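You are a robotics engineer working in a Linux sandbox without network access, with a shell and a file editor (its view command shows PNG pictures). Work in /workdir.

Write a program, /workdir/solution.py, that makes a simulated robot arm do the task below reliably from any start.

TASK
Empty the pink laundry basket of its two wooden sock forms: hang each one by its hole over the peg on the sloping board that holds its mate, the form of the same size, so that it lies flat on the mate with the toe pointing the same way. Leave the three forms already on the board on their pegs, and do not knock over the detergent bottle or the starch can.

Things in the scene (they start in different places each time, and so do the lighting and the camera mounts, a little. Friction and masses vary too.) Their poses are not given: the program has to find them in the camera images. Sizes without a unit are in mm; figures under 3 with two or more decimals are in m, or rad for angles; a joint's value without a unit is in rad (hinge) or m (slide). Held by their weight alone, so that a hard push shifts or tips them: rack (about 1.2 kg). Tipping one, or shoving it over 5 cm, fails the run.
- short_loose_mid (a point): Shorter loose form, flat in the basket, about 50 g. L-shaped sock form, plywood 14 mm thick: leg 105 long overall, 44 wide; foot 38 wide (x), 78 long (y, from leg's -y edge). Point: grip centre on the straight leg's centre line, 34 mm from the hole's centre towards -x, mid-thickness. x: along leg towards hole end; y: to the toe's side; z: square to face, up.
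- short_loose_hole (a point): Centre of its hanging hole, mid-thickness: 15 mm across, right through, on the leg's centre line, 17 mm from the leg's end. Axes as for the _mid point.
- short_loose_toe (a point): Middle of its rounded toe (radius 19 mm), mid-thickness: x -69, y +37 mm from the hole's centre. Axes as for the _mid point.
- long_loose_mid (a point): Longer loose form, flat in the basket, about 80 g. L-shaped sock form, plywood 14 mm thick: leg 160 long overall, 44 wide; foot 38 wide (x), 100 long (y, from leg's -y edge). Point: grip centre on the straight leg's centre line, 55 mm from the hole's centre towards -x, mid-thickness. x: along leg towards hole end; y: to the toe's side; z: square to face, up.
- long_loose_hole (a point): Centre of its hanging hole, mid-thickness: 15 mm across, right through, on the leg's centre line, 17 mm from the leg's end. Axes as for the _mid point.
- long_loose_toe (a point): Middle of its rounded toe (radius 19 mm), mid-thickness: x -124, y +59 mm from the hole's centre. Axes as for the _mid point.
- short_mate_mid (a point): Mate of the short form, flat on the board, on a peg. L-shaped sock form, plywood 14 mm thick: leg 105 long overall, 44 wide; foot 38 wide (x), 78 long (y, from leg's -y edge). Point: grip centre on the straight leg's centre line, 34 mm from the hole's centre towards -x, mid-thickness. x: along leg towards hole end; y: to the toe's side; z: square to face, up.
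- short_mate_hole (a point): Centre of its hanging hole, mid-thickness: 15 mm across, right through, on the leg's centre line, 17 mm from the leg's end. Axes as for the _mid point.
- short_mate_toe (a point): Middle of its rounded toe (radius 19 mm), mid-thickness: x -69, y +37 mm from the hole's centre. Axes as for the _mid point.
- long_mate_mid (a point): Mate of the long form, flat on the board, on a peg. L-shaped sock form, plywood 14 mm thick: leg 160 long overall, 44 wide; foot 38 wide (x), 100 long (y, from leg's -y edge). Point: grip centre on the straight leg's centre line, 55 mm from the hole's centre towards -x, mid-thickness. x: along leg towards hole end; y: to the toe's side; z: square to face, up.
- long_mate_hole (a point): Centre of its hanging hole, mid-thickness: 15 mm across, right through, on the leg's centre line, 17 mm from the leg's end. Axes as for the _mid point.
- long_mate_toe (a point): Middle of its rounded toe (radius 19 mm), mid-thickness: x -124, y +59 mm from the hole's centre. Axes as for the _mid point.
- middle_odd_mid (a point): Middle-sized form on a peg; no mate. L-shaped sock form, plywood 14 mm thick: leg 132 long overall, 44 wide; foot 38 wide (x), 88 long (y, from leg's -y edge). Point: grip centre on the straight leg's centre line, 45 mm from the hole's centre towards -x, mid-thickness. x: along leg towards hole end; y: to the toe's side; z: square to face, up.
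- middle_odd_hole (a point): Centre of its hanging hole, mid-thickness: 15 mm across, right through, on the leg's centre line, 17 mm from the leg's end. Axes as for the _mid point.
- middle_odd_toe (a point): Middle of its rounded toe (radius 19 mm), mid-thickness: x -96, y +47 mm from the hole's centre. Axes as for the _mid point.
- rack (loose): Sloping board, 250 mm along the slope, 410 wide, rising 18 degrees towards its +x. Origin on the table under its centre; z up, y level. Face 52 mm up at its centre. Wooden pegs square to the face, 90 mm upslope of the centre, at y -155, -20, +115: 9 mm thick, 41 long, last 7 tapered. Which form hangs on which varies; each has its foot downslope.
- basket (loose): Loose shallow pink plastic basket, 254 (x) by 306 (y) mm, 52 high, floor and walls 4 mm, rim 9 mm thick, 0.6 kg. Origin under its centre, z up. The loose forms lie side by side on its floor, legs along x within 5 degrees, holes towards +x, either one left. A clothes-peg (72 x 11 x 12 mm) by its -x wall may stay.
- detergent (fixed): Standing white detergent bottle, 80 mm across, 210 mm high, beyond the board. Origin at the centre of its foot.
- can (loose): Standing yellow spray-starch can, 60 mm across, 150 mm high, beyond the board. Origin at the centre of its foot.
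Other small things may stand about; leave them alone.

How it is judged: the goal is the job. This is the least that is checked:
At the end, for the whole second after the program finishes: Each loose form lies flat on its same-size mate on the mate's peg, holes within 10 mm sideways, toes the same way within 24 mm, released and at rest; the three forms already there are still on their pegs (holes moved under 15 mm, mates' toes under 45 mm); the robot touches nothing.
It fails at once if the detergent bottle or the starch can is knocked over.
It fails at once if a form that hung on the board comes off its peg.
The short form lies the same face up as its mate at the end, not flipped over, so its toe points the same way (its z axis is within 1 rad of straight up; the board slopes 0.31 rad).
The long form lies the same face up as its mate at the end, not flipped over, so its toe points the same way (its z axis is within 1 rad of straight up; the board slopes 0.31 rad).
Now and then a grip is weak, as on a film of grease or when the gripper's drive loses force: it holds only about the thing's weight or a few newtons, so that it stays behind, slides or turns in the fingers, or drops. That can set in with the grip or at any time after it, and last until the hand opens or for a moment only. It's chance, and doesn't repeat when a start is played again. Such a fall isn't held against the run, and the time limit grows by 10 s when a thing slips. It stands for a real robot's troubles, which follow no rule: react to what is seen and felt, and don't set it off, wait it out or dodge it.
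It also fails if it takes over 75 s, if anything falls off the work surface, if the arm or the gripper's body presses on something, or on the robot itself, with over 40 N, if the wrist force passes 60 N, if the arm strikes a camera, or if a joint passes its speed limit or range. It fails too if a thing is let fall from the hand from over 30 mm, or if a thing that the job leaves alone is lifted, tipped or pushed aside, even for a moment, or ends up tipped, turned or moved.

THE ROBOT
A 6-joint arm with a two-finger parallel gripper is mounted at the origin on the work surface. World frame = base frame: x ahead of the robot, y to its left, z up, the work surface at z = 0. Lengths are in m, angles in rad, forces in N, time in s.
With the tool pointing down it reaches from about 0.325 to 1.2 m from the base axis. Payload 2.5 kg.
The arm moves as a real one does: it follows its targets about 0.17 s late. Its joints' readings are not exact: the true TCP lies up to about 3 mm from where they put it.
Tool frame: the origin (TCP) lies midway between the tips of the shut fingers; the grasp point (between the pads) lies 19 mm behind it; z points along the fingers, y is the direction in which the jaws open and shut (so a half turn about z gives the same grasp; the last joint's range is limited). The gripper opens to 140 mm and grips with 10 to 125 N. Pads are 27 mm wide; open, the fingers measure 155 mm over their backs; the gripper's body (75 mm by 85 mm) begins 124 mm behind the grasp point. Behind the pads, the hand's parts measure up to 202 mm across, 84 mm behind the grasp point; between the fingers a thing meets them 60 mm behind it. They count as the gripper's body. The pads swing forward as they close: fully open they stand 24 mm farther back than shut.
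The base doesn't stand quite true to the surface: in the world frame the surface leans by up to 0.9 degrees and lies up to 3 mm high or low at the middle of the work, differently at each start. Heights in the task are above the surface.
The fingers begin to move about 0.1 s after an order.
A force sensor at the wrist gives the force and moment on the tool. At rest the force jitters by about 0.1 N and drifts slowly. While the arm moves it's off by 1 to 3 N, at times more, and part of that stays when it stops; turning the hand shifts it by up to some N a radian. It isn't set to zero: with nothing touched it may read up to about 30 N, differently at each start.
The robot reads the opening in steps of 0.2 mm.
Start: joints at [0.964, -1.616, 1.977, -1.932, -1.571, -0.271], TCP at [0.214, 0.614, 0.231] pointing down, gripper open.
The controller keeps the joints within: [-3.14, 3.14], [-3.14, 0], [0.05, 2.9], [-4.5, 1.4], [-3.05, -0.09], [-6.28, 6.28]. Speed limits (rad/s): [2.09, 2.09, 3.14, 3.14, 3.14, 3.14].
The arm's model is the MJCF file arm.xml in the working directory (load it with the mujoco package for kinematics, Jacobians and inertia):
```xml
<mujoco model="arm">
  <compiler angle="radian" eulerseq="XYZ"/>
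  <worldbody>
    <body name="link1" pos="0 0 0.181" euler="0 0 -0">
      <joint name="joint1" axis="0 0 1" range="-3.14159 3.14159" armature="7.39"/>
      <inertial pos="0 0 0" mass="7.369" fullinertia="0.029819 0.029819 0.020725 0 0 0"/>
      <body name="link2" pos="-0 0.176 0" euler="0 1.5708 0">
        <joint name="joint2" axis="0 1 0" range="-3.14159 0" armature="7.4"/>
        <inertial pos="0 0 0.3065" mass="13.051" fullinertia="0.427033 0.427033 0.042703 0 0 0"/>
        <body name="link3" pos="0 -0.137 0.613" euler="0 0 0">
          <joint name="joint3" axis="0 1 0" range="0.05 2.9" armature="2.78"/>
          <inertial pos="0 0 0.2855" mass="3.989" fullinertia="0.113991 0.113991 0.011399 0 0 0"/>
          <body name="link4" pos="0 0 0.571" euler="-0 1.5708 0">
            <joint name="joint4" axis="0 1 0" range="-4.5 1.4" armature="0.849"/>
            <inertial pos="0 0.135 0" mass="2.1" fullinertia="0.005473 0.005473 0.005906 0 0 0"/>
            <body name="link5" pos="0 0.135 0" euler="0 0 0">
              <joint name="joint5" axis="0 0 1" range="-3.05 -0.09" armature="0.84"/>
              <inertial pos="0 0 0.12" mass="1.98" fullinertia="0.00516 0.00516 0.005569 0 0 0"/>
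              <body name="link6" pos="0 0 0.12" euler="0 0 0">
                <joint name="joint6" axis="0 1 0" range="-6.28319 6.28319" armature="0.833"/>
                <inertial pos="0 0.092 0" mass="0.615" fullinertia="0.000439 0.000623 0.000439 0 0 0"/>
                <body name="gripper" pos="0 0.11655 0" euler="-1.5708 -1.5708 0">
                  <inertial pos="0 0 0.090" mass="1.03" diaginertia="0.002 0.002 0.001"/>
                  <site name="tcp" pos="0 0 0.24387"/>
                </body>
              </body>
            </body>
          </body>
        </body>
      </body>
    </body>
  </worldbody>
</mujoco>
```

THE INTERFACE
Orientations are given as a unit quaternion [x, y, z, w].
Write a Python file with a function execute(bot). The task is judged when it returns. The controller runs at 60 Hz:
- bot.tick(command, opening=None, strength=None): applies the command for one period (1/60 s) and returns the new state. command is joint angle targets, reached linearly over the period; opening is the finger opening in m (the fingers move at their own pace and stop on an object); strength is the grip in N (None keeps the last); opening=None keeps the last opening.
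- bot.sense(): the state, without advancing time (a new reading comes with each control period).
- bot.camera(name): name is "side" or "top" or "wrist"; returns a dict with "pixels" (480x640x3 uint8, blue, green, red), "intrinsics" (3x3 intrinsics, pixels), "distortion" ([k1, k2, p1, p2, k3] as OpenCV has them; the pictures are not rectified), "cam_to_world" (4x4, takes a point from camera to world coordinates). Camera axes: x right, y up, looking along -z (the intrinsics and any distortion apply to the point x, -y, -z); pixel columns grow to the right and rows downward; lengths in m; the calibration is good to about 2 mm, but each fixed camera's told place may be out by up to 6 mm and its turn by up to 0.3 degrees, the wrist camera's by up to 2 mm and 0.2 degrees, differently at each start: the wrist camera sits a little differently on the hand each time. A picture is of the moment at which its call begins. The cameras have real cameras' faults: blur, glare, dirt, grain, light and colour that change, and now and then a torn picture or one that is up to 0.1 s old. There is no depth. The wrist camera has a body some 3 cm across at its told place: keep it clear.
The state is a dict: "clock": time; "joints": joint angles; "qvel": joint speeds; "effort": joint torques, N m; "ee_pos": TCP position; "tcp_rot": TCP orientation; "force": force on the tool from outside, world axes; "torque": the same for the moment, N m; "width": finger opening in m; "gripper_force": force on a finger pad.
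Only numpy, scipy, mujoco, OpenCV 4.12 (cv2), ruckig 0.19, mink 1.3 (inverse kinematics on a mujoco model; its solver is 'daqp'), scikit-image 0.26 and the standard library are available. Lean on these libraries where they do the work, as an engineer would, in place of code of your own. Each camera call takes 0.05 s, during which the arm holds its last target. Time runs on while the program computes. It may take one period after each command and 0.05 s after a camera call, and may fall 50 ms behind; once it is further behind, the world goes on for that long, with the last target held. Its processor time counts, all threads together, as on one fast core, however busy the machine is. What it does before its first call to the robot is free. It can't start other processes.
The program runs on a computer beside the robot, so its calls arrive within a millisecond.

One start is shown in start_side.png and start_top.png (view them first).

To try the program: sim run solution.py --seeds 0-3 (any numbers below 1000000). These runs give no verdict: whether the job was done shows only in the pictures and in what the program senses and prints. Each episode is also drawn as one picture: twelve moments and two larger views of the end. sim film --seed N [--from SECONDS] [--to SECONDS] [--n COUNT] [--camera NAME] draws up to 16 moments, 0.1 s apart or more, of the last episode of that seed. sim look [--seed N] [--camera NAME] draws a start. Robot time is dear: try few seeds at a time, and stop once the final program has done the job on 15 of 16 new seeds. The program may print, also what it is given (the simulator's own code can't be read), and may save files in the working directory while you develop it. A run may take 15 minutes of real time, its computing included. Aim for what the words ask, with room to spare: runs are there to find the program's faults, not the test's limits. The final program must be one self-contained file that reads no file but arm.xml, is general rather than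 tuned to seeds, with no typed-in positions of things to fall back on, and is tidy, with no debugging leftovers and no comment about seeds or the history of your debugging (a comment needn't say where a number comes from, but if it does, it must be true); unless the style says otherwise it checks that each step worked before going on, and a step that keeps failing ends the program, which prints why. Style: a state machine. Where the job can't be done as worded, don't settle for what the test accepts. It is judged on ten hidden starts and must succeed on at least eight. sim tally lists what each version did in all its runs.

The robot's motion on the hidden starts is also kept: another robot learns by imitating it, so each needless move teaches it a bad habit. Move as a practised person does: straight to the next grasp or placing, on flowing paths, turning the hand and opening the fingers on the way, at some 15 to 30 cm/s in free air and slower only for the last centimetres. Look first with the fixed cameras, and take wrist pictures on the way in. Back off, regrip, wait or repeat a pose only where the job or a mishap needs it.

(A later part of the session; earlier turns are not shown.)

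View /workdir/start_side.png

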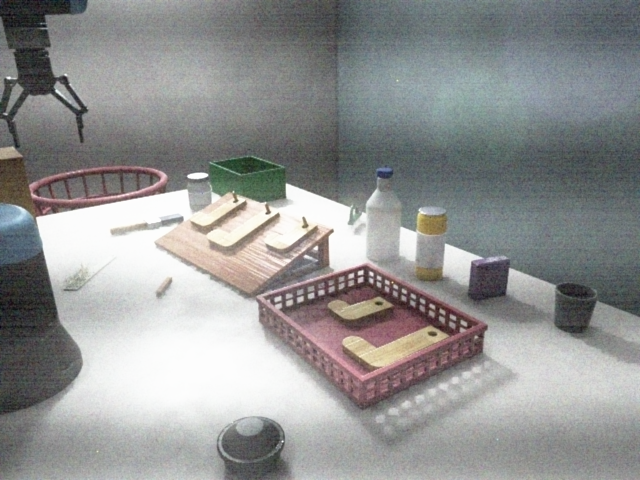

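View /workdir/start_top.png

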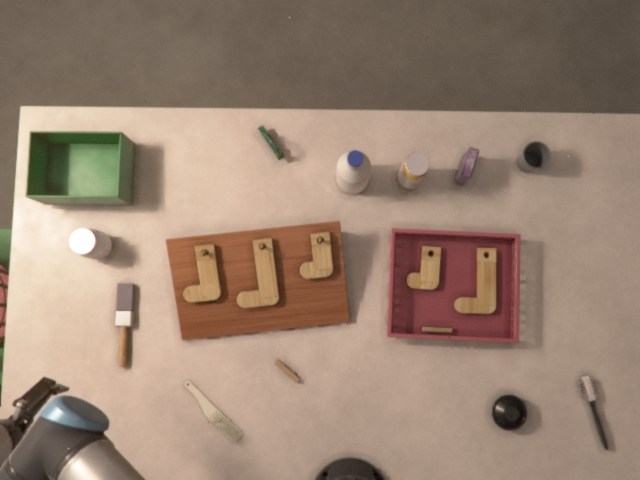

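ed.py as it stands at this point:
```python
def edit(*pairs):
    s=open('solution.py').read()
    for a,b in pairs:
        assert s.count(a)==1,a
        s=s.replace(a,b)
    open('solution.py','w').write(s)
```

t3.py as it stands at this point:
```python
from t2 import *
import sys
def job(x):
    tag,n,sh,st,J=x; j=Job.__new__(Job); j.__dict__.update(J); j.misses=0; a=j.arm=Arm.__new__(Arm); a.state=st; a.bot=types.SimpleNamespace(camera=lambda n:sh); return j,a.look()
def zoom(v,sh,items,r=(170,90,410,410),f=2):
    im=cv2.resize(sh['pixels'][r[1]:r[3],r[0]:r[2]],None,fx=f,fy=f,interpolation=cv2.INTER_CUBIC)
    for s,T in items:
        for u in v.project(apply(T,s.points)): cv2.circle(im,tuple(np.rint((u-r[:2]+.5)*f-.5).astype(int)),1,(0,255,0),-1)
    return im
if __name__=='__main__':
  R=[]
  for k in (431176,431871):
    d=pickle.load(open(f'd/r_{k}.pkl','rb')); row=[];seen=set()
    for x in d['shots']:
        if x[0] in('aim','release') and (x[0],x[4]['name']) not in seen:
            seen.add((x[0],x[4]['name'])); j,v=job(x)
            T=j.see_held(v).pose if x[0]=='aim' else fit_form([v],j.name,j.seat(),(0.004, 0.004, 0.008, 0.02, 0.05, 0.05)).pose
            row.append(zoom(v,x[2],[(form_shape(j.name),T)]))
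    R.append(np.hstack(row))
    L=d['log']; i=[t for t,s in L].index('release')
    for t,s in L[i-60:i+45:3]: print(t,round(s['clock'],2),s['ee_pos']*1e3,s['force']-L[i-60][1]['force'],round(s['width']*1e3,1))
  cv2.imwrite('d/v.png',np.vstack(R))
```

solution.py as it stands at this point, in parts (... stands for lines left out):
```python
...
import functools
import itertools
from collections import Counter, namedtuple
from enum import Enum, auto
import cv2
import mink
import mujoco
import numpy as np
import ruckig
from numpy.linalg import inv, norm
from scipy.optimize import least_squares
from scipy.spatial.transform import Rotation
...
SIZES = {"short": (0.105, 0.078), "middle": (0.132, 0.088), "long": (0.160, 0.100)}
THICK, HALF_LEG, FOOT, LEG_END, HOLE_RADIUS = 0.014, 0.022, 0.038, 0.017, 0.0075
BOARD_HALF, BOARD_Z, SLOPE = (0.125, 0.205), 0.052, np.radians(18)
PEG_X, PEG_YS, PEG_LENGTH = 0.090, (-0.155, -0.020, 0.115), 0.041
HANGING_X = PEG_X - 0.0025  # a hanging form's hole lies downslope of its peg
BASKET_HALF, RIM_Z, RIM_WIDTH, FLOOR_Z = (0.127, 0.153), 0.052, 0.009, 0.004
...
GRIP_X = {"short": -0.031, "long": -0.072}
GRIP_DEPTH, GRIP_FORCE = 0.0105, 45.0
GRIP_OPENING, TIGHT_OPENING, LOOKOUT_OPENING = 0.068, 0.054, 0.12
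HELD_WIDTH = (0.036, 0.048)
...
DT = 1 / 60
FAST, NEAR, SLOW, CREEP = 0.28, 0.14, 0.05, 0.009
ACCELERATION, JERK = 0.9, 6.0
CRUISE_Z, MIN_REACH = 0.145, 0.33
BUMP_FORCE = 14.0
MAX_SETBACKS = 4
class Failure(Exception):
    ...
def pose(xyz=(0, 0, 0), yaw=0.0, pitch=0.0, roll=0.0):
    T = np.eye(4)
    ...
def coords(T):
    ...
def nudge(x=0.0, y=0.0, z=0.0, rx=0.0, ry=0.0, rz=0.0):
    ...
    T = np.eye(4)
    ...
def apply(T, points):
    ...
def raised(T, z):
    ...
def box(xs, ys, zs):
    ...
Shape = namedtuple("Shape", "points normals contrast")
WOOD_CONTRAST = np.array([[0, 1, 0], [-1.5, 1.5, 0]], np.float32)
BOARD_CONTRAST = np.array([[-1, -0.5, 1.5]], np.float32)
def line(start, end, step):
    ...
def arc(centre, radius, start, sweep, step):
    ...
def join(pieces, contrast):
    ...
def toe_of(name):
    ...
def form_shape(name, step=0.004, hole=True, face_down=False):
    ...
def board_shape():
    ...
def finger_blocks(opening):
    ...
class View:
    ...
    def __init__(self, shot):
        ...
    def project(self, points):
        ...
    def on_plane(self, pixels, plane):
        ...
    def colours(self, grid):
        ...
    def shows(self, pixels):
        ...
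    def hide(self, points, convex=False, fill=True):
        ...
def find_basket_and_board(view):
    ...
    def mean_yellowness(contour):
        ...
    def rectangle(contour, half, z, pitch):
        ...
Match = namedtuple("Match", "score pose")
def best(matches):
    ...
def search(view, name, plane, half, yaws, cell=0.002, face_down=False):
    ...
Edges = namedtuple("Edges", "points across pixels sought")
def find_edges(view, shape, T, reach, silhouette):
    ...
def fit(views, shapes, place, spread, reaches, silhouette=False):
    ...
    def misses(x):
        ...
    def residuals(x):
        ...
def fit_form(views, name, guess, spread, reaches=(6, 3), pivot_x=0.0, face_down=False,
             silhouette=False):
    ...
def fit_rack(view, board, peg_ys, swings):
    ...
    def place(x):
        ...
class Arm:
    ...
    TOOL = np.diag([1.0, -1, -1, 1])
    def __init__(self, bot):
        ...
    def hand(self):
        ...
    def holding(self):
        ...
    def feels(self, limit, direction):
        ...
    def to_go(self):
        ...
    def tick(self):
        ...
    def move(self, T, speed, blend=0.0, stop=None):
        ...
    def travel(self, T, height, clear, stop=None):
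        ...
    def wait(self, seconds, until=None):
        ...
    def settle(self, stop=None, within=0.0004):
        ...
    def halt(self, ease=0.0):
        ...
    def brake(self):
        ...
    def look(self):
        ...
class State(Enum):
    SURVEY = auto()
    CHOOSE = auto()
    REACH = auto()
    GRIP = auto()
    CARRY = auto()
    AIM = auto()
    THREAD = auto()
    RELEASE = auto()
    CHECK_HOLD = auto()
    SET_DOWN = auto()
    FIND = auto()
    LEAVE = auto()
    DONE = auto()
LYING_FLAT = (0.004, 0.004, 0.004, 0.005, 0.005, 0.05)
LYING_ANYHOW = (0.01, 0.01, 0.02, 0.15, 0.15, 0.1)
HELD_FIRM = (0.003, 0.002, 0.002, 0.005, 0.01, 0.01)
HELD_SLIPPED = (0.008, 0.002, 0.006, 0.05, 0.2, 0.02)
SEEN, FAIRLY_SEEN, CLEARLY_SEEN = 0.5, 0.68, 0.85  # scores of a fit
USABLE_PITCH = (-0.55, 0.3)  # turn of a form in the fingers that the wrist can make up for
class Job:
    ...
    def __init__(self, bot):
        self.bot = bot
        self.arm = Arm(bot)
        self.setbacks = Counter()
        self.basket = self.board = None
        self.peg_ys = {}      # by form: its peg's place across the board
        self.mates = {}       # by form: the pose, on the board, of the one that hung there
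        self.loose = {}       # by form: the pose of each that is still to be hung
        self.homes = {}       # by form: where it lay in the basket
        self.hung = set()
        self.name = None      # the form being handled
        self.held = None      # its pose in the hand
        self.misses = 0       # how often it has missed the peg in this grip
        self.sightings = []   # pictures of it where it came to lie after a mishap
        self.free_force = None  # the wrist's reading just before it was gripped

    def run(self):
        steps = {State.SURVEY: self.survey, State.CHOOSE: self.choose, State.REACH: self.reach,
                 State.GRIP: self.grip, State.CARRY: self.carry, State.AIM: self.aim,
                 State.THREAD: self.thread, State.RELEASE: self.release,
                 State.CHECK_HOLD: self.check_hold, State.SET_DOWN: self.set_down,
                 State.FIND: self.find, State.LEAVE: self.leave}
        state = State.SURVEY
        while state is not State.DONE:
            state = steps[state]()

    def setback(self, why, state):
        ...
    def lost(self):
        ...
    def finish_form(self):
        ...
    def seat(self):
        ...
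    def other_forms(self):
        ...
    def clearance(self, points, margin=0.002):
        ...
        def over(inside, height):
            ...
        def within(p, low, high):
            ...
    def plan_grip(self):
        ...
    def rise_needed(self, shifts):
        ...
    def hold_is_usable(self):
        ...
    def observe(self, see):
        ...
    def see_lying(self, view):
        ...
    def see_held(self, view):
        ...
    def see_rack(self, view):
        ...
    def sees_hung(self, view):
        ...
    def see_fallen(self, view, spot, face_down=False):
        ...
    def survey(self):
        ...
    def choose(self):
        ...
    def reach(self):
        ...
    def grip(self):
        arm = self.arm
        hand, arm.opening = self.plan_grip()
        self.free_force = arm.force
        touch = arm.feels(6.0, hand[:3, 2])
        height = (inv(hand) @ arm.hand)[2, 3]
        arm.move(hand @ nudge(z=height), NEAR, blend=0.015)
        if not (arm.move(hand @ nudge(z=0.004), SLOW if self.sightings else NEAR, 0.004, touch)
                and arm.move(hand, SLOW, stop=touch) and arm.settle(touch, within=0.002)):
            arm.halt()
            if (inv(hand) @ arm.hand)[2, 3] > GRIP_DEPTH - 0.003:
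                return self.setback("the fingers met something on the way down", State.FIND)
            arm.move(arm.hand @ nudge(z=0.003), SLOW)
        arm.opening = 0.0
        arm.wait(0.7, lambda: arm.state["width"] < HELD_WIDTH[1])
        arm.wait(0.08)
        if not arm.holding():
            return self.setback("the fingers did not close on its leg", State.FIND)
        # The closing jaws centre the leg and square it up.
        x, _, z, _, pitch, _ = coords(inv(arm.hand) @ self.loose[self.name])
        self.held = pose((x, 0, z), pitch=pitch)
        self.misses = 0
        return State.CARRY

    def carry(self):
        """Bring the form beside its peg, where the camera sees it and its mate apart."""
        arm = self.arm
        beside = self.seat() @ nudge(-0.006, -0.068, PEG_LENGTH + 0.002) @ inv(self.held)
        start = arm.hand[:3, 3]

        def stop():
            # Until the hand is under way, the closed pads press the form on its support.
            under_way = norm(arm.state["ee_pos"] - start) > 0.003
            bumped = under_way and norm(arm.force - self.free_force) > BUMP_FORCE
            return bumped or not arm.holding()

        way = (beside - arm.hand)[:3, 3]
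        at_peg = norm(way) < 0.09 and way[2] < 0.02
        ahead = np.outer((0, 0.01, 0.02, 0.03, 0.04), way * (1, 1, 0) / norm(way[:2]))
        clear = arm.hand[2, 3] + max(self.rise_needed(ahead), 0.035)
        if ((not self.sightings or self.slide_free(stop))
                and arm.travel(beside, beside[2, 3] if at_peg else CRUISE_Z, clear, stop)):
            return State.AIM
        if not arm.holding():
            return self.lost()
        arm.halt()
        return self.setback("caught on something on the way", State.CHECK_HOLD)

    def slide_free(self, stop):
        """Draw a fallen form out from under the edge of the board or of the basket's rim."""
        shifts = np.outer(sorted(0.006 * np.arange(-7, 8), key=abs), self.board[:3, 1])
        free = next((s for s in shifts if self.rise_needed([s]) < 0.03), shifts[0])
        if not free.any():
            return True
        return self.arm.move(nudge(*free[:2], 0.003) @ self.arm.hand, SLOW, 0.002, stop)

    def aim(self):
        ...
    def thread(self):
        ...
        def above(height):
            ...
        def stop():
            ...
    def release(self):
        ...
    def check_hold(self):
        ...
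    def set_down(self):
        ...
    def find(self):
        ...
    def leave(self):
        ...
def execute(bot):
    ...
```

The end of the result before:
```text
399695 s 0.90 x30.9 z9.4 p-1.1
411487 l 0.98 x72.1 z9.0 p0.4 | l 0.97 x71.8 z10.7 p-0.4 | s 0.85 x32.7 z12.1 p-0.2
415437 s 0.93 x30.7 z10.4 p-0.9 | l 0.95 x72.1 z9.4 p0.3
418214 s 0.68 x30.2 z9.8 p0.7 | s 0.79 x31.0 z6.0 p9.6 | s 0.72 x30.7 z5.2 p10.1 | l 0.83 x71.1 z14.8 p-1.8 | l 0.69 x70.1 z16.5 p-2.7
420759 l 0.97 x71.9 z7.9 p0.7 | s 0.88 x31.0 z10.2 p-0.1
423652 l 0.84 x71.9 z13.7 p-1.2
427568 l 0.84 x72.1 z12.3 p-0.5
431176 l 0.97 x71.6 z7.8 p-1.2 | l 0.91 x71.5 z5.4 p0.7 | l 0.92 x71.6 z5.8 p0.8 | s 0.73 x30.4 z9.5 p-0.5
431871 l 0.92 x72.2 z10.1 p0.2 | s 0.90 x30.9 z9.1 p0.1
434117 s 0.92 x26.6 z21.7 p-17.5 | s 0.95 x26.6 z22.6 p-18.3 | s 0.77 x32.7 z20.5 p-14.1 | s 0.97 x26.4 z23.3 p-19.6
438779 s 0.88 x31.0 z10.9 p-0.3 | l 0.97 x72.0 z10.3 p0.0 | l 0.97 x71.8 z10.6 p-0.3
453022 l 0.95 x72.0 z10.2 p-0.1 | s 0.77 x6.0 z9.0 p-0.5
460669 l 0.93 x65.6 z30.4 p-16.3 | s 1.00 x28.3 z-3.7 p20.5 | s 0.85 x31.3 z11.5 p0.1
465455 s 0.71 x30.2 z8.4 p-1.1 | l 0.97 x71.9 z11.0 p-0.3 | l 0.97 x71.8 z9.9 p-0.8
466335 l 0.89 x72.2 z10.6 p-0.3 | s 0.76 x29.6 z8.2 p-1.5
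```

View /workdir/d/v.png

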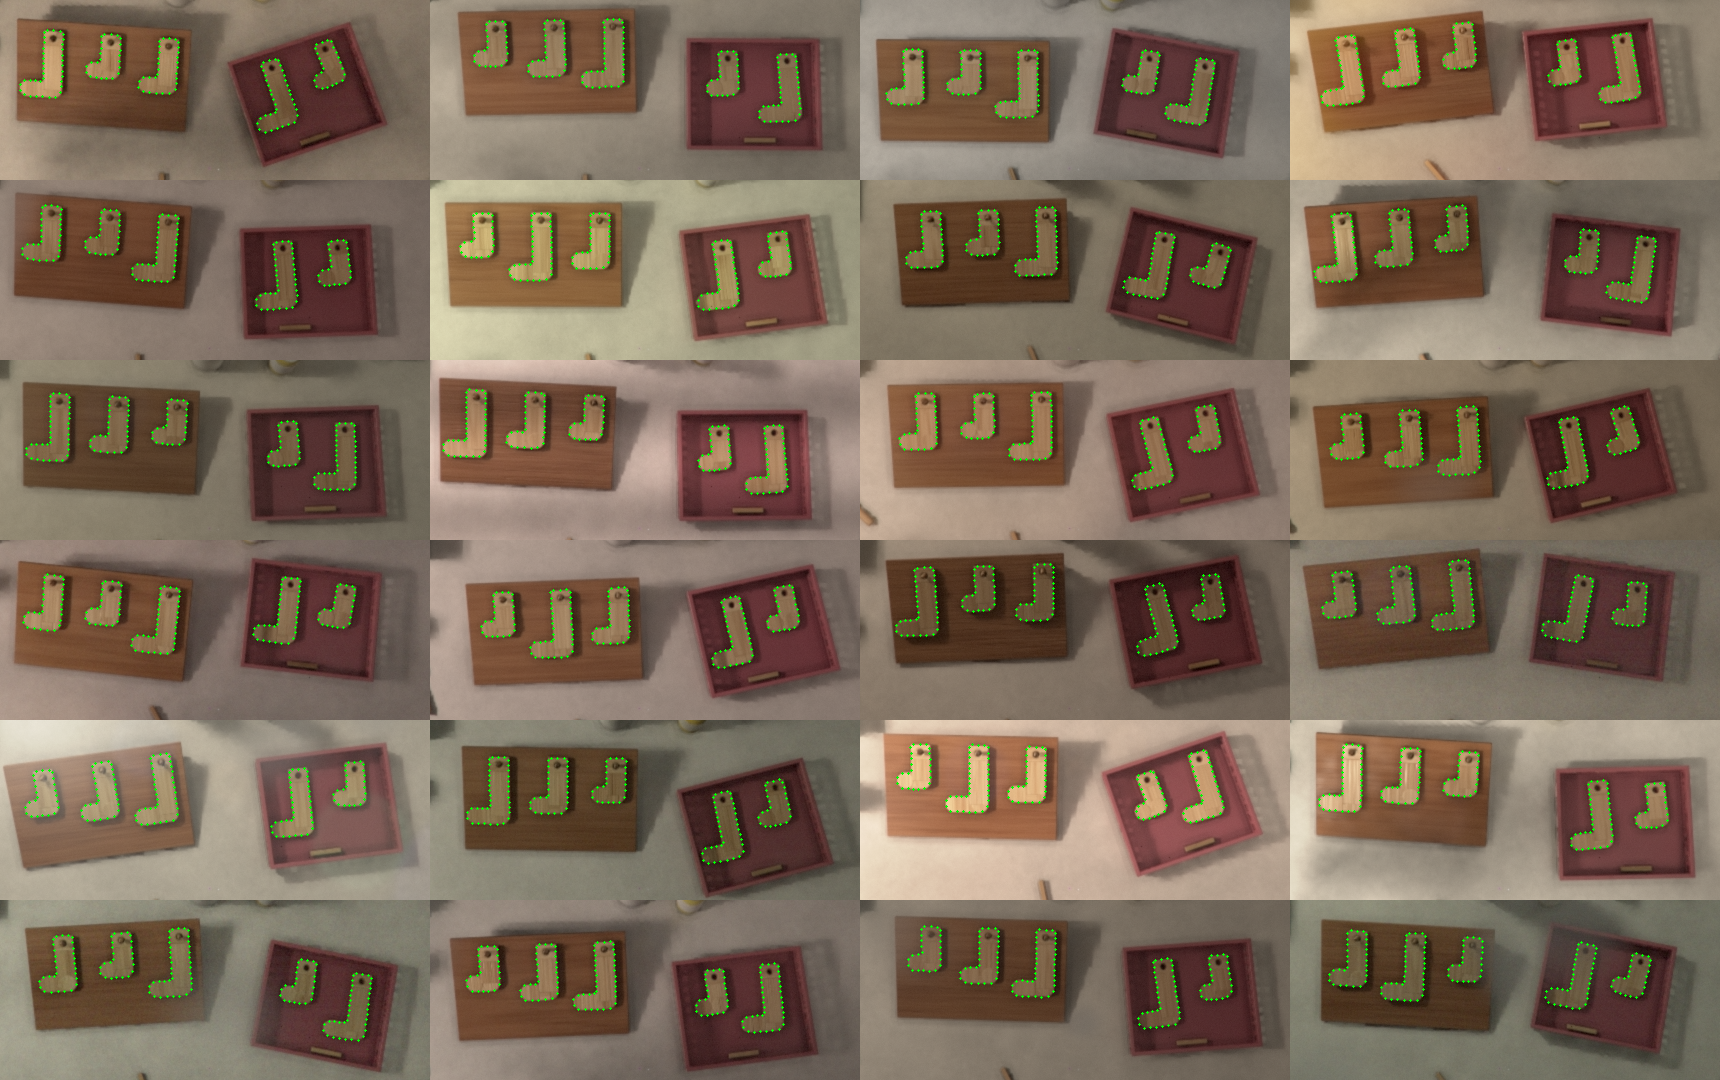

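```bash
cd /workdir; python - <<'E'
from ed import edit
edit(
('''        """Draw a fallen form out from under the edge of the board or of the basket's rim."""
''','''        """Draw a fallen form off a peg, or out from under the board or the basket's rim."""
        x, y, _ = (inv(self.board) @ self.arm.hand @ self.held)[:3, 3]
        if min(np.hypot(x - PEG_X, y - peg_y) for peg_y in PEG_YS) < HOLE_RADIUS:
            off_peg = nudge(*PEG_LENGTH * self.board[:3, 2]) @ self.arm.hand
            return self.arm.move(off_peg, SLOW, 0.002, stop)
'''),
('''        if ((not self.sightings or self.slide_free(stop))
                and arm.travel(''','''        just_fetched = self.sightings and norm(start - self.gripped_at) < 0.003
        if ((not just_fetched or self.slide_free(stop))
                and arm.travel('''),
('''        self.misses = 0
        return''','''        self.gripped_at, self.misses = arm.hand[:3, 3], 0
        return'''),
)
s=open('solution.py').read()
a=s.index("        self.peg_ys = {}  "); b=s.index("    def run(self)")
s=s[:a]+'''        self.peg_ys = {}        # by form: its peg's place across the board
        self.mates = {}         # by form: the pose, on the board, of the one that hung there
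        self.loose = {}         # by form: the pose of each that is still to be hung
        self.homes = {}         # by form: where it lay in the basket
        self.hung = set()
        self.name = None        # the form being handled
        self.sightings = []     # pictures of it where it came to lie after a mishap
        self.free_force = None  # the wrist's reading just before it was gripped
        self.gripped_at = None  # where the hand closed on it
        self.held = None        # its pose in the hand
        self.misses = 0         # how often it has missed the peg in this grip

'''+s[b:]
open('solution.py','w').write(s)
E
mkdir -p d/old; mv d/r_* d/old; cat solution.py wrap.py > dev.py; sim run dev.py --seeds 14-16; sim tally | tail -2
python - <<'E'
from t3 import *
for f in sorted(glob.glob('d/r_*'))[:1]:
    L=pickle.load(open(f,'rb'))['log']; t=np.array([s['clock'] for _,s in L]); p=np.array([s['ee_pos'] for _,s in L]); T=np.arange(0,t[-1],.1)
    P=np.c_[[np.interp(T,t,p[:,i]) for i in range(3)]].T; print(np.rint(norm(np.diff(P,axis=0),axis=1)*1e3).astype(int))
    i=[t for t,s in L].index('release')
    for t,s in L[i-14:i+14:2]: print(t,round(s['clock'],2),s['ee_pos']*1e3,s['force']-L[i-30][1]['force'],round(s['width']*1e3,1))
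E
```

```bash
cd /workdir; sed -n '/^class State/,$p' solution.py; awk 'length>100' solution.py
```

```text
seed 14: ran (21.97 s)
  peaks (forces smoothed over 0.04 s; joint_speed as a share of its limit): {'wrist_N': 10.17, 'joint_speed': 0.32}
  printed:
    4.3 reach short [0.97] [ 591.6 -206.4   20.5    8.7   -0.1   -0.1]
    5.5 grip short [] held [30.7  0.  10.   0.   0.   0. ] F 46
    8.0 aim short [0.88] held [30.8 -0.8 11.1 -0.1 -0.6 -0. ] F 45
    10.1 thread short [] [-1.4 -0.   2.  -0.   0.   0. ]
    10.5 release short [0.92] [-0.2 -0.4  7.5 -0.1 -0.7 -1.8]
    13.7 reach long [0.97] [ 628.7 -342.6   20.2    8.7   -0.2   -0.2]
    15.0 grip long [] held [71.8  0.  10.   0.   0.   0. ] F 46
    17.5 aim long [0.92] held [72.  -0.5 12.2 -0.2 -0.5  0. ] F 45
    19.6 thread long [] [-1.4 -0.1  2.  -0.   0.  -0. ]
    20.0 release long [0.91] [-2.2 -0.4  4.6  0.2 -1.1 -1.3]
    Both forms hang on their mates.
    20.6 leave long [] 
    key 434117
seed 15: ran (22.9 s)
  peaks (forces smoothed over 0.04 s; joint_speed as a share of its limit): {'wrist_N': 15.12, 'joint_speed': 0.34}
  printed:
    4.2 reach long [1.0] [ 567.1 -170.3   15.5   16.4   -0.1   -0.1]
    5.4 grip long [] held [71.7  0.   9.9  0.   0.   0. ] F 45
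    8.4 aim long [0.97] held [72.2  1.6 10.4 -0.1 -0.2  0. ] F 44
    10.4 thread long [] [-1.  -0.1  3.1  0.   0.  -0. ]
    10.8 release long [0.94] [-1.3  0.   6.9  0.3 -1.2 -0.7]
    14.5 reach short [0.97] [ 601.5 -299.5   15.1   16.2   -0.1   -0.2]
    15.8 grip short [] held [30.8  0.   9.9  0.   0.   0. ] F 45
    18.6 aim short [0.95] held [31.2  1.4 11.   0.2 -0.8 -0. ] F 45
    20.5 thread short [] [-0.9 -0.1  3.3 -0.   0.  -0. ]
    20.9 release short [0.92] [ 0.2 -0.   7.5  0.1 -0.7 -2.1]
    Both forms hang on their mates.
    21.5 leave short [] 
    key 416684
seed 16: ran (21.18 s)
  peaks (forces smoothed over 0.04 s; joint_speed as a share of its limit): {'wrist_N': 9.61, 'joint_speed': 0.34}
  printed:
    4.2 reach short [0.95] [ 543.1 -198.6   25.8   11.8   -0.    -0.1]
    5.4 grip short [] held [30.7  0.  10.   0.   0.   0. ] F 45
    7.4 aim short [0.95] held [30.9 -0.1 10.4 -0.  -0.5 -0.1] F 45
    9.3 thread short [] [-0.9 -0.   3.3 -0.  -0.   0. ]
    9.8 release short [0.89] [-0.3 -0.5 10.   0.  -1.7 -1.9]
    12.5 reach long [0.99] [ 579.3 -333.1   25.6   16.9    0.    -0.2]
    13.7 grip long [] held [71.8  0.  10.   0.   0.   0. ] F 46
    16.7 aim long [0.95] held [72.2  0.  10.4 -0.3 -0.1 -0.1] F 45
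    18.8 thread long [] [-1.5 -0.   1.4  0.  -0.  -0. ]
    19.2 release long [0.93] [-2.6 -0.   3.2  0.3 -0.6 -1.1]
    Both forms hang on their mates.
    19.8 leave long [] 
    key 427635
seed 14 drawn, picture: /workdir/pics/film_28_14.png
seed 15 drawn, picture: /workdir/pics/film_28_15.png
seed 16 drawn, picture: /workdir/pics/film_28_16.png
3 run
version 7, dev.py: 3 runs, on seeds 14-16; peak wrist force 15 N, highest fall 0 mm, largest shift of a thing to be left alone 1 mm
The program as it stands hasn't run.
[ 0  0  2  8 15 22 26 27 28 28 28 28 28 28 28 28 28 28 28 28 28 28 28 28 28 28 28 28 28 28 28 28 27 24 20 18 17 14  8  3  1  0  0  2  7 11 13 14 11  7  4  2  1  1  0  0  3 10 17 20 22 23 25 27 27 28
 28 28 28 28 28 28 28 28 28 28 28 26 22 16 11  6  2  1  0  0  2  7 11 13 14 12  7  4  4  5  5  5  5  4  2  1  1  1  0  1  0  0  2  5 10 13 14 14 16 22 26 27 28 28 28 28 28 28 28 28 28 28 28 28 28 28
 28 28 28 28 26 21 17 17 16 11  5  2  0  0  1  4  9 12 14 13  9  5  3  1  0  1  0  1  6 13 19 22 24 27 29 29 28 28 28 28 28 28 28 28 28 28 28 27 23 17 10  4  1  0  0  1  4  9 12 13 13  9  4  4  4  5
  5  5  4  2  1  1  1  0  1  0  0  2  5 10 11  8]
thread 10.18 [563.3 356.6  79.3] [-0.3 -0.7 -0.1] 41.3
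thread 10.22 [563.4 356.6  79. ] [-0.3 -0.5  0.1] 41.3
thread 10.25 [563.4 356.6  78.6] [-0.5 -0.6  0.4] 41.3
thread 10.28 [563.4 356.6  78.3] [-0.5 -0.4  0.2] 41.3
thread 10.32 [563.4 356.6  78. ] [-0.3 -0.4 -0. ] 41.3
thread 10.35 [563.4 356.6  77.7] [-0.4 -0.4  0. ] 41.3
thread 10.38 [563.4 356.6  77.4] [-0.6 -0.5  1.2] 41.3
release 10.42 [563.5 356.6  77.3] [-7.2 -2.1 11.5] 41.3
release 10.45 [563.7 356.7  77.2] [-6.7 -2.2 12.9] 41.3
release 10.48 [563.6 356.7  77.3] [-2.3 -1.4  5.2] 41.3
release 10.52 [563.5 356.7  77.4] [-0.5 -0.7  0.4] 43.7
release 10.55 [563.3 356.7  77.5] [-0.6 -0.2  1.1] 51.1
release 10.58 [563.2 356.7  77.7] [-0.3 -0.4  1.1] 59.5
release 10.62 [563.2 356.7  77.9] [-0.4 -0.5  0.9] 66.6
```

```text
class State(Enum):
    SURVEY = auto()
    CHOOSE = auto()
    REACH = auto()
    GRIP = auto()
    CARRY = auto()
    AIM = auto()
    THREAD = auto()
    RELEASE = auto()
    CHECK_HOLD = auto()
    SET_DOWN = auto()
    FIND = auto()
    LEAVE = auto()
    DONE = auto()


# How far a form may be from where it is expected: x, y, z and the turns about them.
LYING_FLAT = (0.004, 0.004, 0.004, 0.005, 0.005, 0.05)
LYING_ANYHOW = (0.01, 0.01, 0.02, 0.15, 0.15, 0.1)
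HELD_FIRM = (0.003, 0.002, 0.002, 0.005, 0.01, 0.01)
HELD_SLIPPED = (0.008, 0.002, 0.006, 0.05, 0.2, 0.02)

SEEN, FAIRLY_SEEN, CLEARLY_SEEN = 0.5, 0.68, 0.85  # scores of a fit
USABLE_PITCH = (-0.55, 0.3)  # turn of a form in the fingers that the wrist can make up for


class Job:
    """The state machine: each state's method does its step and returns the next state."""

    def __init__(self, bot):
        self.bot = bot
        self.arm = Arm(bot)
        self.setbacks = Counter()
        self.basket = self.board = None
        self.peg_ys = {}        # by form: its peg's place across the board
        self.mates = {}         # by form: the pose, on the board, of the one that hung there
        self.loose = {}         # by form: the pose of each that is still to be hung
        self.homes = {}         # by form: where it lay in the basket
        self.hung = set()
        self.name = None        # the form being handled
        self.sightings = []     # pictures of it where it came to lie after a mishap
        self.free_force = None  # the wrist's reading just before it was gripped
        self.gripped_at = None  # where the hand closed on it
        self.held = None        # its pose in the hand
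        self.misses = 0         # how often it has missed the peg in this grip

    def run(self):
        steps = {State.SURVEY: self.survey, State.CHOOSE: self.choose, State.REACH: self.reach,
                 State.GRIP: self.grip, State.CARRY: self.carry, State.AIM: self.aim,
                 State.THREAD: self.thread, State.RELEASE: self.release,
                 State.CHECK_HOLD: self.check_hold, State.SET_DOWN: self.set_down,
                 State.FIND: self.find, State.LEAVE: self.leave}
        state = State.SURVEY
        while state is not State.DONE:
            state = steps[state]()

    def setback(self, why, state):
        """Go to `state` for another try, unless this has gone wrong too often."""
        why = f"{self.name} form: {why}" if self.name else why
        self.setbacks[why] += 1
        if self.setbacks[why] >= MAX_SETBACKS:
            raise Failure(f"{why} ({MAX_SETBACKS} times)")
        print(f"{self.arm.state['clock']:.1f} s: {why}")
        return state

    def lost(self):
        """The form has left the fingers: reach for it again, or note where to look for it."""
        self.arm.brake()
        here = self.arm.hand @ self.held
        if not self.sightings and norm((here - self.loose[self.name])[:3, 3]) < 0.035:
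            return self.setback("stayed behind", State.REACH)
        self.loose[self.name] = here
        return self.setback("slipped out of the fingers", State.FIND)

    def finish_form(self):
        del self.loose[self.name]
        self.hung.add(self.name)
        return State.CHOOSE

    # What is where.

    def seat(self):
        """The pose in which the form being handled belongs: on its mate, around the peg."""
        return self.board @ pose((PEG_X, self.peg_ys[self.name], 2 * THICK),
                                 coords(self.mates[self.name])[3])

    def other_forms(self):
        """Name and pose of every uppermost form but the one being handled."""
        on_pegs = [(name, self.board @ T @ nudge(z=THICK * (name in self.hung)))
                   for name, T in self.mates.items()]
        return on_pegs + [(name, T) for name, T in self.loose.items() if name != self.name]

    def clearance(self, points, margin=0.002):
        """How far each point is above the known things, these widened by `margin`."""
        gaps = [points[:, 2]]

        def over(inside, height):
            gaps.append(np.where(inside, height, np.inf))

        def within(p, low, high):
            return np.all((p[:, :2] + margin > low) & (p[:, :2] - margin < high), axis=1)

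        p = apply(inv(self.basket), points)
        outside = (abs(p[:, :2]) - BASKET_HALF).max(1)
        over(outside < 0, points[:, 2] - FLOOR_Z)
        over(abs(outside + RIM_WIDTH / 3) < RIM_WIDTH * 2 / 3 + margin, p[:, 2])
        p = apply(inv(self.board), points)
        over(within(p, np.negative(BOARD_HALF), BOARD_HALF), p[:, 2])
        for y in PEG_YS:
            over(norm(p[:, :2] - (PEG_X, y), axis=1) < HOLE_RADIUS + margin, p[:, 2] - PEG_LENGTH)
        for name, T in self.other_forms():
            p, toe = apply(inv(T), points), toe_of(name)[:2]
            heel = (toe[0] - FOOT / 2, -HALF_LEG)
            over(within(p, heel, (LEG_END, HALF_LEG)) | within(p, heel, toe + FOOT / 2), p[:, 2])
        return np.min(gaps, axis=0)

    def plan_grip(self):
        """The hand's pose and opening: the usual grip, or the nearest with room for the fingers."""
        form, usual = self.loose[self.name], GRIP_X[self.name]
        lowest = toe_of(self.name)[0] + FOOT / 2 + 0.018
        places = sorted((x for x in usual + 0.008 * np.arange(-3, 11) if lowest < x < 0.002),
                        key=lambda x: abs(x - usual))
        yaw, pitch, roll = coords(form)[3:]
        attitude = yaw, np.clip(pitch, -0.6, 0.45), np.clip(roll, -0.55, 0.55)
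        options = []
        openings = (GRIP_OPENING, 0.003), (TIGHT_OPENING, 0.001)
        for (opening, margin), x in itertools.product(openings, places):
            hand = pose(apply(form, (x, 0, -GRIP_DEPTH)), *attitude)
            y = opening / 2
            tips = box(np.linspace(-0.0135, 0.0135, 5), (-y - 0.008, -y, y, y + 0.008), (0,))
            gap = self.clearance(apply(hand, np.vstack([tips, *finger_blocks(opening)])), margin)
            options.append((np.minimum(gap + 0.004, 0).sum(), hand, opening))
        return max(options, key=lambda option: option[0])[1:]

    def rise_needed(self, shifts):
        """How far the held form must rise to be above everything at each of these shifts."""
        underside = apply(self.arm.hand @ self.held @ nudge(z=-THICK), form_shape(self.name).points)
        return -self.clearance(np.vstack([underside + shift for shift in shifts])).min()

    def hold_is_usable(self):
        return USABLE_PITCH[0] < coords(self.held)[4] < USABLE_PITCH[1]

    # What the wrist camera sees.

    def observe(self, see):
        """The best Match that see() gets from up to three pictures; a fair one is enough."""
        matches = [see(self.arm.look())]
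        while len(matches) < 3 and matches[-1].score < FAIRLY_SEEN:
            matches.append(see(self.arm.look()))
        return best(matches)

    def see_lying(self, view):
        """The pose of the form that is about to be gripped."""
        name, last = self.name, self.loose[self.name]
        guess = search(view, name, last, (0.024, 0.024), np.radians(range(-6, 7, 2))).pose
        if not self.sightings:
            return fit_form([view], name, guess, LYING_FLAT, pivot_x=GRIP_X[name])
        return best(fit_form([*self.sightings, view], name, T, LYING_ANYHOW, (12, 7, 4, 3),
                             GRIP_X[name]) for T in (guess, last))

    def see_held(self, view):
        """The held form's pose, allowing that it has slid or turned between the pads."""
        guess, pivot_x = self.arm.hand @ self.held, inv(self.held)[0, 3]
        firm = fit_form([view], self.name, guess, HELD_FIRM, (7, 3), pivot_x, silhouette=True)
        if firm.score >= FAIRLY_SEEN and not self.misses:
            # Along the leg, where it lay when gripped is as telling as this picture.
            slide = (inv(firm.pose) @ guess)[0, 3]
            return Match(firm.score, firm.pose @ nudge(np.clip(slide / 2, -0.001, 0.001)))
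        matches = [firm]
        for pitch in (0, -0.25, 0.25, -0.5, 0.5, -0.8):
            turned = guess @ nudge(pivot_x, ry=pitch) @ nudge(-pivot_x)
            match = fit_form([view], self.name, turned, HELD_SLIPPED, (14, 7, 3), pivot_x,
                             silhouette=True)
            _, y, z = (inv(match.pose) @ self.arm.hand)[:3, 3]
            between_pads = abs(y) < 0.005 and -0.022 < z < 0.008
            if between_pads and match.score > firm.score + 0.08:
                matches.append(match)
        return best(matches)

    def see_rack(self, view):
        """The Matches of the board and of the forms that hang on it alone."""
        swings = {name: coords(T)[3] for name, T in self.mates.items() if name not in self.hung}
        expected = self.seat() @ nudge(HANGING_X - PEG_X, z=-THICK)
        found = search(view, self.name, expected, (0.02, 0.02), np.radians(range(-20, 21, 2))).pose
        swings[self.name] = coords(inv(self.board) @ found)[3]
        return fit_rack(view, nudge(*(found - expected)[:3, 3]) @ self.board, self.peg_ys, swings)

    def sees_hung(self, view):
        """Whether the picture shows the form flat on its mate and around the peg."""
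        seat = self.seat()
        guess = search(view, self.name, seat, (0.006, 0.006), np.radians(range(-6, 7, 2))).pose
        match = fit_form([view], self.name, guess, (0.004, 0.004, 0.008, 0.02, 0.05, 0.05))
        off, toe = inv(seat) @ match.pose, toe_of(self.name)
        # The bare mate would be one thickness lower, a form on the peg's tip two higher.
        # A pair reads some millimetres high, as the mate's edges enlarge its outline.
        return (match.score >= SEEN and -0.003 < off[2, 3] < 0.016
                and norm(off[:2, 3]) < 0.006 and norm((apply(off, toe) - toe)[:2]) < 0.014)

    def see_fallen(self, view, spot, face_down=False):
        """Seek the form near `spot` in any heading, lying flat or propped up on something."""
        name, hidden = self.name, view.hidden.copy()
        for other, T in self.other_forms():
            T = search(view, other, T, (0.014, 0.014), np.radians(range(-4, 5, 2))).pose
            view.hide(apply(T, form_shape(other, hole=False).points), fill=False)
        ground = spot[2] - self.clearance(spot[None], 0.0)[0]
        planes = [pose((*spot[:2], FLOOR_Z + THICK)),
                  self.board @ nudge(*apply(inv(self.board), (*spot[:2], ground))[:2], 1.5 * THICK)]
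        planes += [nudge(*spot[:2], RIM_Z, 0.45 * np.cos(a), 0.45 * np.sin(a))
                   for a in np.radians(range(0, 360, 45))]
        yaws = np.radians(range(0, 360, 6))
        guesses = [search(view, name, plane, (0.16, 0.16), yaws, 0.004, face_down)
                   for plane in planes]
        guesses.sort(key=lambda match: -match.score)
        match = best(fit_form([view], name, guess.pose, LYING_ANYHOW, (12, 7, 4, 3),
                              GRIP_X[name], face_down) for guess in guesses[:6])
        view.hidden = hidden
        return match

    # The states.

    def survey(self):
        view = View(self.bot.camera("top"))
        self.basket, self.board = find_basket_and_board(view)
        if self.basket is None or self.board is None:
            return self.setback("the top camera does not show basket and board", State.SURVEY)
        floor = self.basket @ nudge(0.05, 0, FLOOR_Z + THICK - RIM_Z)
        yaws = np.radians(range(-9, 10, 3))
        loose = {name: search(view, name, floor, (0.06, 0.13), yaws) for name in GRIP_X}
        on_peg = {(name, y): search(view, name, self.board @ nudge(HANGING_X, y, THICK),
                                    (0.014, 0.014), yaws) for name in SIZES for y in PEG_YS}
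        order = max(itertools.permutations(PEG_YS),
                    key=lambda ys: sum(on_peg[key].score for key in zip(SIZES, ys)))
        self.peg_ys = dict(zip(SIZES, order))
        mates = {name: on_peg[name, y] for name, y in self.peg_ys.items()}
        if min(match.score for match in [*loose.values(), *mates.values()]) < 0.45:
            return self.setback("the top camera does not show all five forms", State.SURVEY)
        self.loose = {name: match.pose for name, match in loose.items()}
        self.mates = {name: inv(self.board) @ match.pose for name, match in mates.items()}
        return State.CHOOSE

    def choose(self):
        """The form nearer the board goes first, so that neither is carried over the other."""
        if not self.loose:
            return State.LEAVE
        self.name = min(self.loose, key=lambda name: norm((self.loose[name] - self.board)[:2, 3]))
        self.sightings = []
        return State.REACH

    def reach(self):
        """Go to just above the form and measure it from there."""
        hand, opening = self.plan_grip()
        if norm(hand[:2, 3]) < MIN_REACH:
            raise Failure(f"the {self.name} form lies too near the base to be reached")
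        self.arm.opening = opening
        hover = raised(hand @ nudge(z=0.065), RIM_Z + 0.025)
        height = CRUISE_Z if norm((hover - self.arm.hand)[:2, 3]) > 0.02 else hover[2, 3]
        self.arm.travel(hover, height, height - 0.035)
        match = self.observe(self.see_lying)
        if match.score < SEEN:
            return self.setback("not seen where it should lie", State.FIND)
        if not self.homes:
            # The first close look also shows how far out the top camera's layout is.
            shift = nudge(*(match.pose - self.loose[self.name])[:2, 3])
            self.basket, self.board = shift @ self.basket, shift @ self.board
            self.loose = {name: shift @ T for name, T in self.loose.items()}
            self.homes = dict(self.loose)
        self.loose[self.name] = match.pose
        return State.GRIP

    def grip(self):
        arm = self.arm
        hand, arm.opening = self.plan_grip()
        self.free_force = arm.force
        touch = arm.feels(6.0, hand[:3, 2])
        height = (inv(hand) @ arm.hand)[2, 3]
        arm.move(hand @ nudge(z=height), NEAR, blend=0.015)
        if not (arm.move(hand @ nudge(z=0.004), SLOW if self.sightings else NEAR, 0.004, touch)
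                and arm.move(hand, SLOW, stop=touch) and arm.settle(touch, within=0.002)):
            arm.halt()
            if (inv(hand) @ arm.hand)[2, 3] > GRIP_DEPTH - 0.003:
                return self.setback("the fingers met something on the way down", State.FIND)
            arm.move(arm.hand @ nudge(z=0.003), SLOW)
        arm.opening = 0.0
        arm.wait(0.7, lambda: arm.state["width"] < HELD_WIDTH[1])
        arm.wait(0.08)
        if not arm.holding():
            return self.setback("the fingers did not close on its leg", State.FIND)
        # The closing jaws centre the leg and square it up.
        x, _, z, _, pitch, _ = coords(inv(arm.hand) @ self.loose[self.name])
        self.held = pose((x, 0, z), pitch=pitch)
        self.gripped_at, self.misses = arm.hand[:3, 3], 0
        return State.CARRY

    def carry(self):
        """Bring the form beside its peg, where the camera sees it and its mate apart."""
        arm = self.arm
        beside = self.seat() @ nudge(-0.006, -0.068, PEG_LENGTH + 0.002) @ inv(self.held)
        start = arm.hand[:3, 3]

        def stop():
            # Until the hand is under way, the closed pads press the form on its support.
            under_way = norm(arm.state["ee_pos"] - start) > 0.003
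            bumped = under_way and norm(arm.force - self.free_force) > BUMP_FORCE
            return bumped or not arm.holding()

        way = (beside - arm.hand)[:3, 3]
        at_peg = norm(way) < 0.09 and way[2] < 0.02
        ahead = np.outer((0, 0.01, 0.02, 0.03, 0.04), way * (1, 1, 0) / norm(way[:2]))
        clear = arm.hand[2, 3] + max(self.rise_needed(ahead), 0.035)
        just_fetched = self.sightings and norm(start - self.gripped_at) < 0.003
        if ((not just_fetched or self.slide_free(stop))
                and arm.travel(beside, beside[2, 3] if at_peg else CRUISE_Z, clear, stop)):
            return State.AIM
        if not arm.holding():
            return self.lost()
        arm.halt()
        return self.setback("caught on something on the way", State.CHECK_HOLD)

    def slide_free(self, stop):
        """Draw a fallen form off a peg, or out from under the board or the basket's rim."""
        x, y, _ = (inv(self.board) @ self.arm.hand @ self.held)[:3, 3]
        if min(np.hypot(x - PEG_X, y - peg_y) for peg_y in PEG_YS) < HOLE_RADIUS:
            off_peg = nudge(*PEG_LENGTH * self.board[:3, 2]) @ self.arm.hand
            return self.arm.move(off_peg, SLOW, 0.002, stop)
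        shifts = np.outer(sorted(0.006 * np.arange(-7, 8), key=abs), self.board[:3, 1])
        free = next((s for s in shifts if self.rise_needed([s]) < 0.03), shifts[0])
        if not free.any():
            return True
        return self.arm.move(nudge(*free[:2], 0.003) @ self.arm.hand, SLOW, 0.002, stop)

    def aim(self):
        """Measure the held form and the rack in one picture."""
        arm = self.arm
        for _ in range(3):
            view = arm.look()
            form = self.see_held(view)
            view.hide(apply(form.pose, form_shape(self.name, hole=False).points))
            board, mates = self.see_rack(view)
            if min(form.score, mates[self.name].score) >= FAIRLY_SEEN:
                break
        arm.tick()
        if not arm.holding():
            return self.lost()
        if form.score >= SEEN:
            self.held = inv(arm.hand) @ form.pose
        if form.score < SEEN or not self.hold_is_usable():
            return self.setback("not seen lying well in the fingers", State.CHECK_HOLD)
        if mates[self.name].score < SEEN:
            return self.setback("its mate is not seen on the peg", State.AIM)
        self.board = board.pose
        self.mates.update({name: inv(self.board) @ match.pose
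                           for name, match in mates.items() if match.score >= SEEN})
        return State.THREAD

    def thread(self):
        """Lower the hole over the peg until the form is felt to lie on its mate."""
        arm, seat = self.arm, self.seat()

        def above(height):
            return seat @ nudge(z=height) @ inv(self.held)

        def stop():
            return touch() or not arm.holding()

        clear = PEG_LENGTH - THICK + 0.010
        touch = arm.feels(5.0, seat[:3, 2])
        if (arm.move(above(clear), NEAR, 0.002, stop)
                and arm.move(above(0.006), SLOW, 0.001, stop)):
            # Straight down at the last, so that the touch does not push the rack along.
            touch = arm.feels(2.0, seat[:3, 2])
            arm.move(nudge(z=-0.009) @ above(0.006), CREEP, stop=stop)
        arm.halt(ease=0.001)
        height = (inv(seat) @ arm.hand @ self.held)[2, 3]
        if not arm.holding():
            return State.RELEASE if height < clear - 0.010 else self.lost()
        if height < THICK:
            return State.RELEASE
        arm.move(above(clear + 0.008), NEAR)
        self.misses += 1
        return self.setback("stopped short on the peg",
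                            State.CARRY if self.misses < 2 else State.SET_DOWN)

    def release(self):
        arm = self.arm
        arm.opening = GRIP_OPENING
        arm.wait(0.6, lambda: arm.state["width"] > GRIP_OPENING - 0.004)
        hangs = any(self.sees_hung(arm.look()) for _ in range(3))
        self.loose[self.name] = self.seat()
        arm.move(arm.hand @ nudge(z=0.025), NEAR, blend=0.02)
        return self.finish_form() if hangs else self.setback("not seen on its mate", State.FIND)

    def check_hold(self):
        """Lift the form clear and see whether it can still be hung as it is held."""
        arm = self.arm
        arm.move(nudge(z=0.04) @ arm.hand, NEAR)
        arm.settle()
        if not arm.holding():
            return self.lost()
        form = self.observe(self.see_held)
        if form.score >= SEEN:
            self.held = inv(arm.hand) @ form.pose
            if self.hold_is_usable():
                return State.CARRY
        else:
            # A form too steep to be seen hangs by its heavier end, heel down.
            self.held = nudge(ry=-1.0) @ nudge(-GRIP_X[self.name])
        return self.setback("has turned too far in the fingers", State.SET_DOWN)

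    def set_down(self):
        """Lay the form back in the basket for a fresh grip, tilting the hand to level it."""
        arm = self.arm
        home = coords(self.homes[self.name] @ nudge(GRIP_X[self.name], z=-GRIP_DEPTH))
        down = pose(home[:3], home[3], np.clip(-coords(self.held)[4], -0.5, 0.3))
        if arm.travel(raised(down, 0.1), CRUISE_Z + 0.05, CRUISE_Z + 0.03,
                      lambda: not arm.holding()):
            touch = arm.feels(4.0, (0, 0, 1))
            arm.move(down, 0.7 * SLOW, stop=lambda: touch() or not arm.holding())
        if not arm.holding():
            return self.lost()
        arm.halt()
        self.loose[self.name] = self.homes[self.name]
        return State.FIND

    def find(self):
        """After a mishap, look down on where the form was last known to be."""
        arm, name = self.arm, self.name
        spot = apply(self.loose[name], (GRIP_X[name], 0.01, 0))
        lookout = pose((*spot[:2], CRUISE_Z + 0.01), coords(self.board)[3]) @ nudge(-0.04)
        arm.opening = max(arm.opening, TIGHT_OPENING)
        arm.wait(0.2)
        arm.move(raised(arm.hand, lookout[2, 3]), 0.7 * FAST, blend=0.05)
        arm.opening = LOOKOUT_OPENING
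        arm.move(lookout, FAST)
        arm.wait(0.6, lambda: arm.state["width"] > arm.opening - 0.002)
        arm.settle()
        view = arm.look()
        match = self.see_fallen(view, spot)
        from_seat = inv(self.seat())
        lost_at_peg = norm((from_seat @ self.loose[name])[:2, 3]) < 0.02
        elsewhere = match.score > FAIRLY_SEEN and norm((from_seat @ match.pose)[:2, 3]) > 0.008
        if lost_at_peg and not elsewhere and self.sees_hung(view):
            return self.finish_form()
        if (match.score < CLEARLY_SEEN
                and self.see_fallen(view, spot, face_down=True).score > max(match.score, SEEN)):
            return self.setback("lies face down and cannot be turned over", State.FIND)
        if match.score < SEEN:
            return self.setback("not found near where it was lost", State.FIND)
        self.loose[name] = match.pose
        self.sightings = [view]
        return State.REACH

    def leave(self):
        self.arm.move(self.arm.hand @ nudge(z=0.04), NEAR)
        self.arm.settle(within=0.002)
        print("Both forms hang on their mates.")
        return State.DONE


def execute(bot):
    try:
        Job(bot).run()
    except Failure as failure:
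        print(f"Stopped: {failure}")
```

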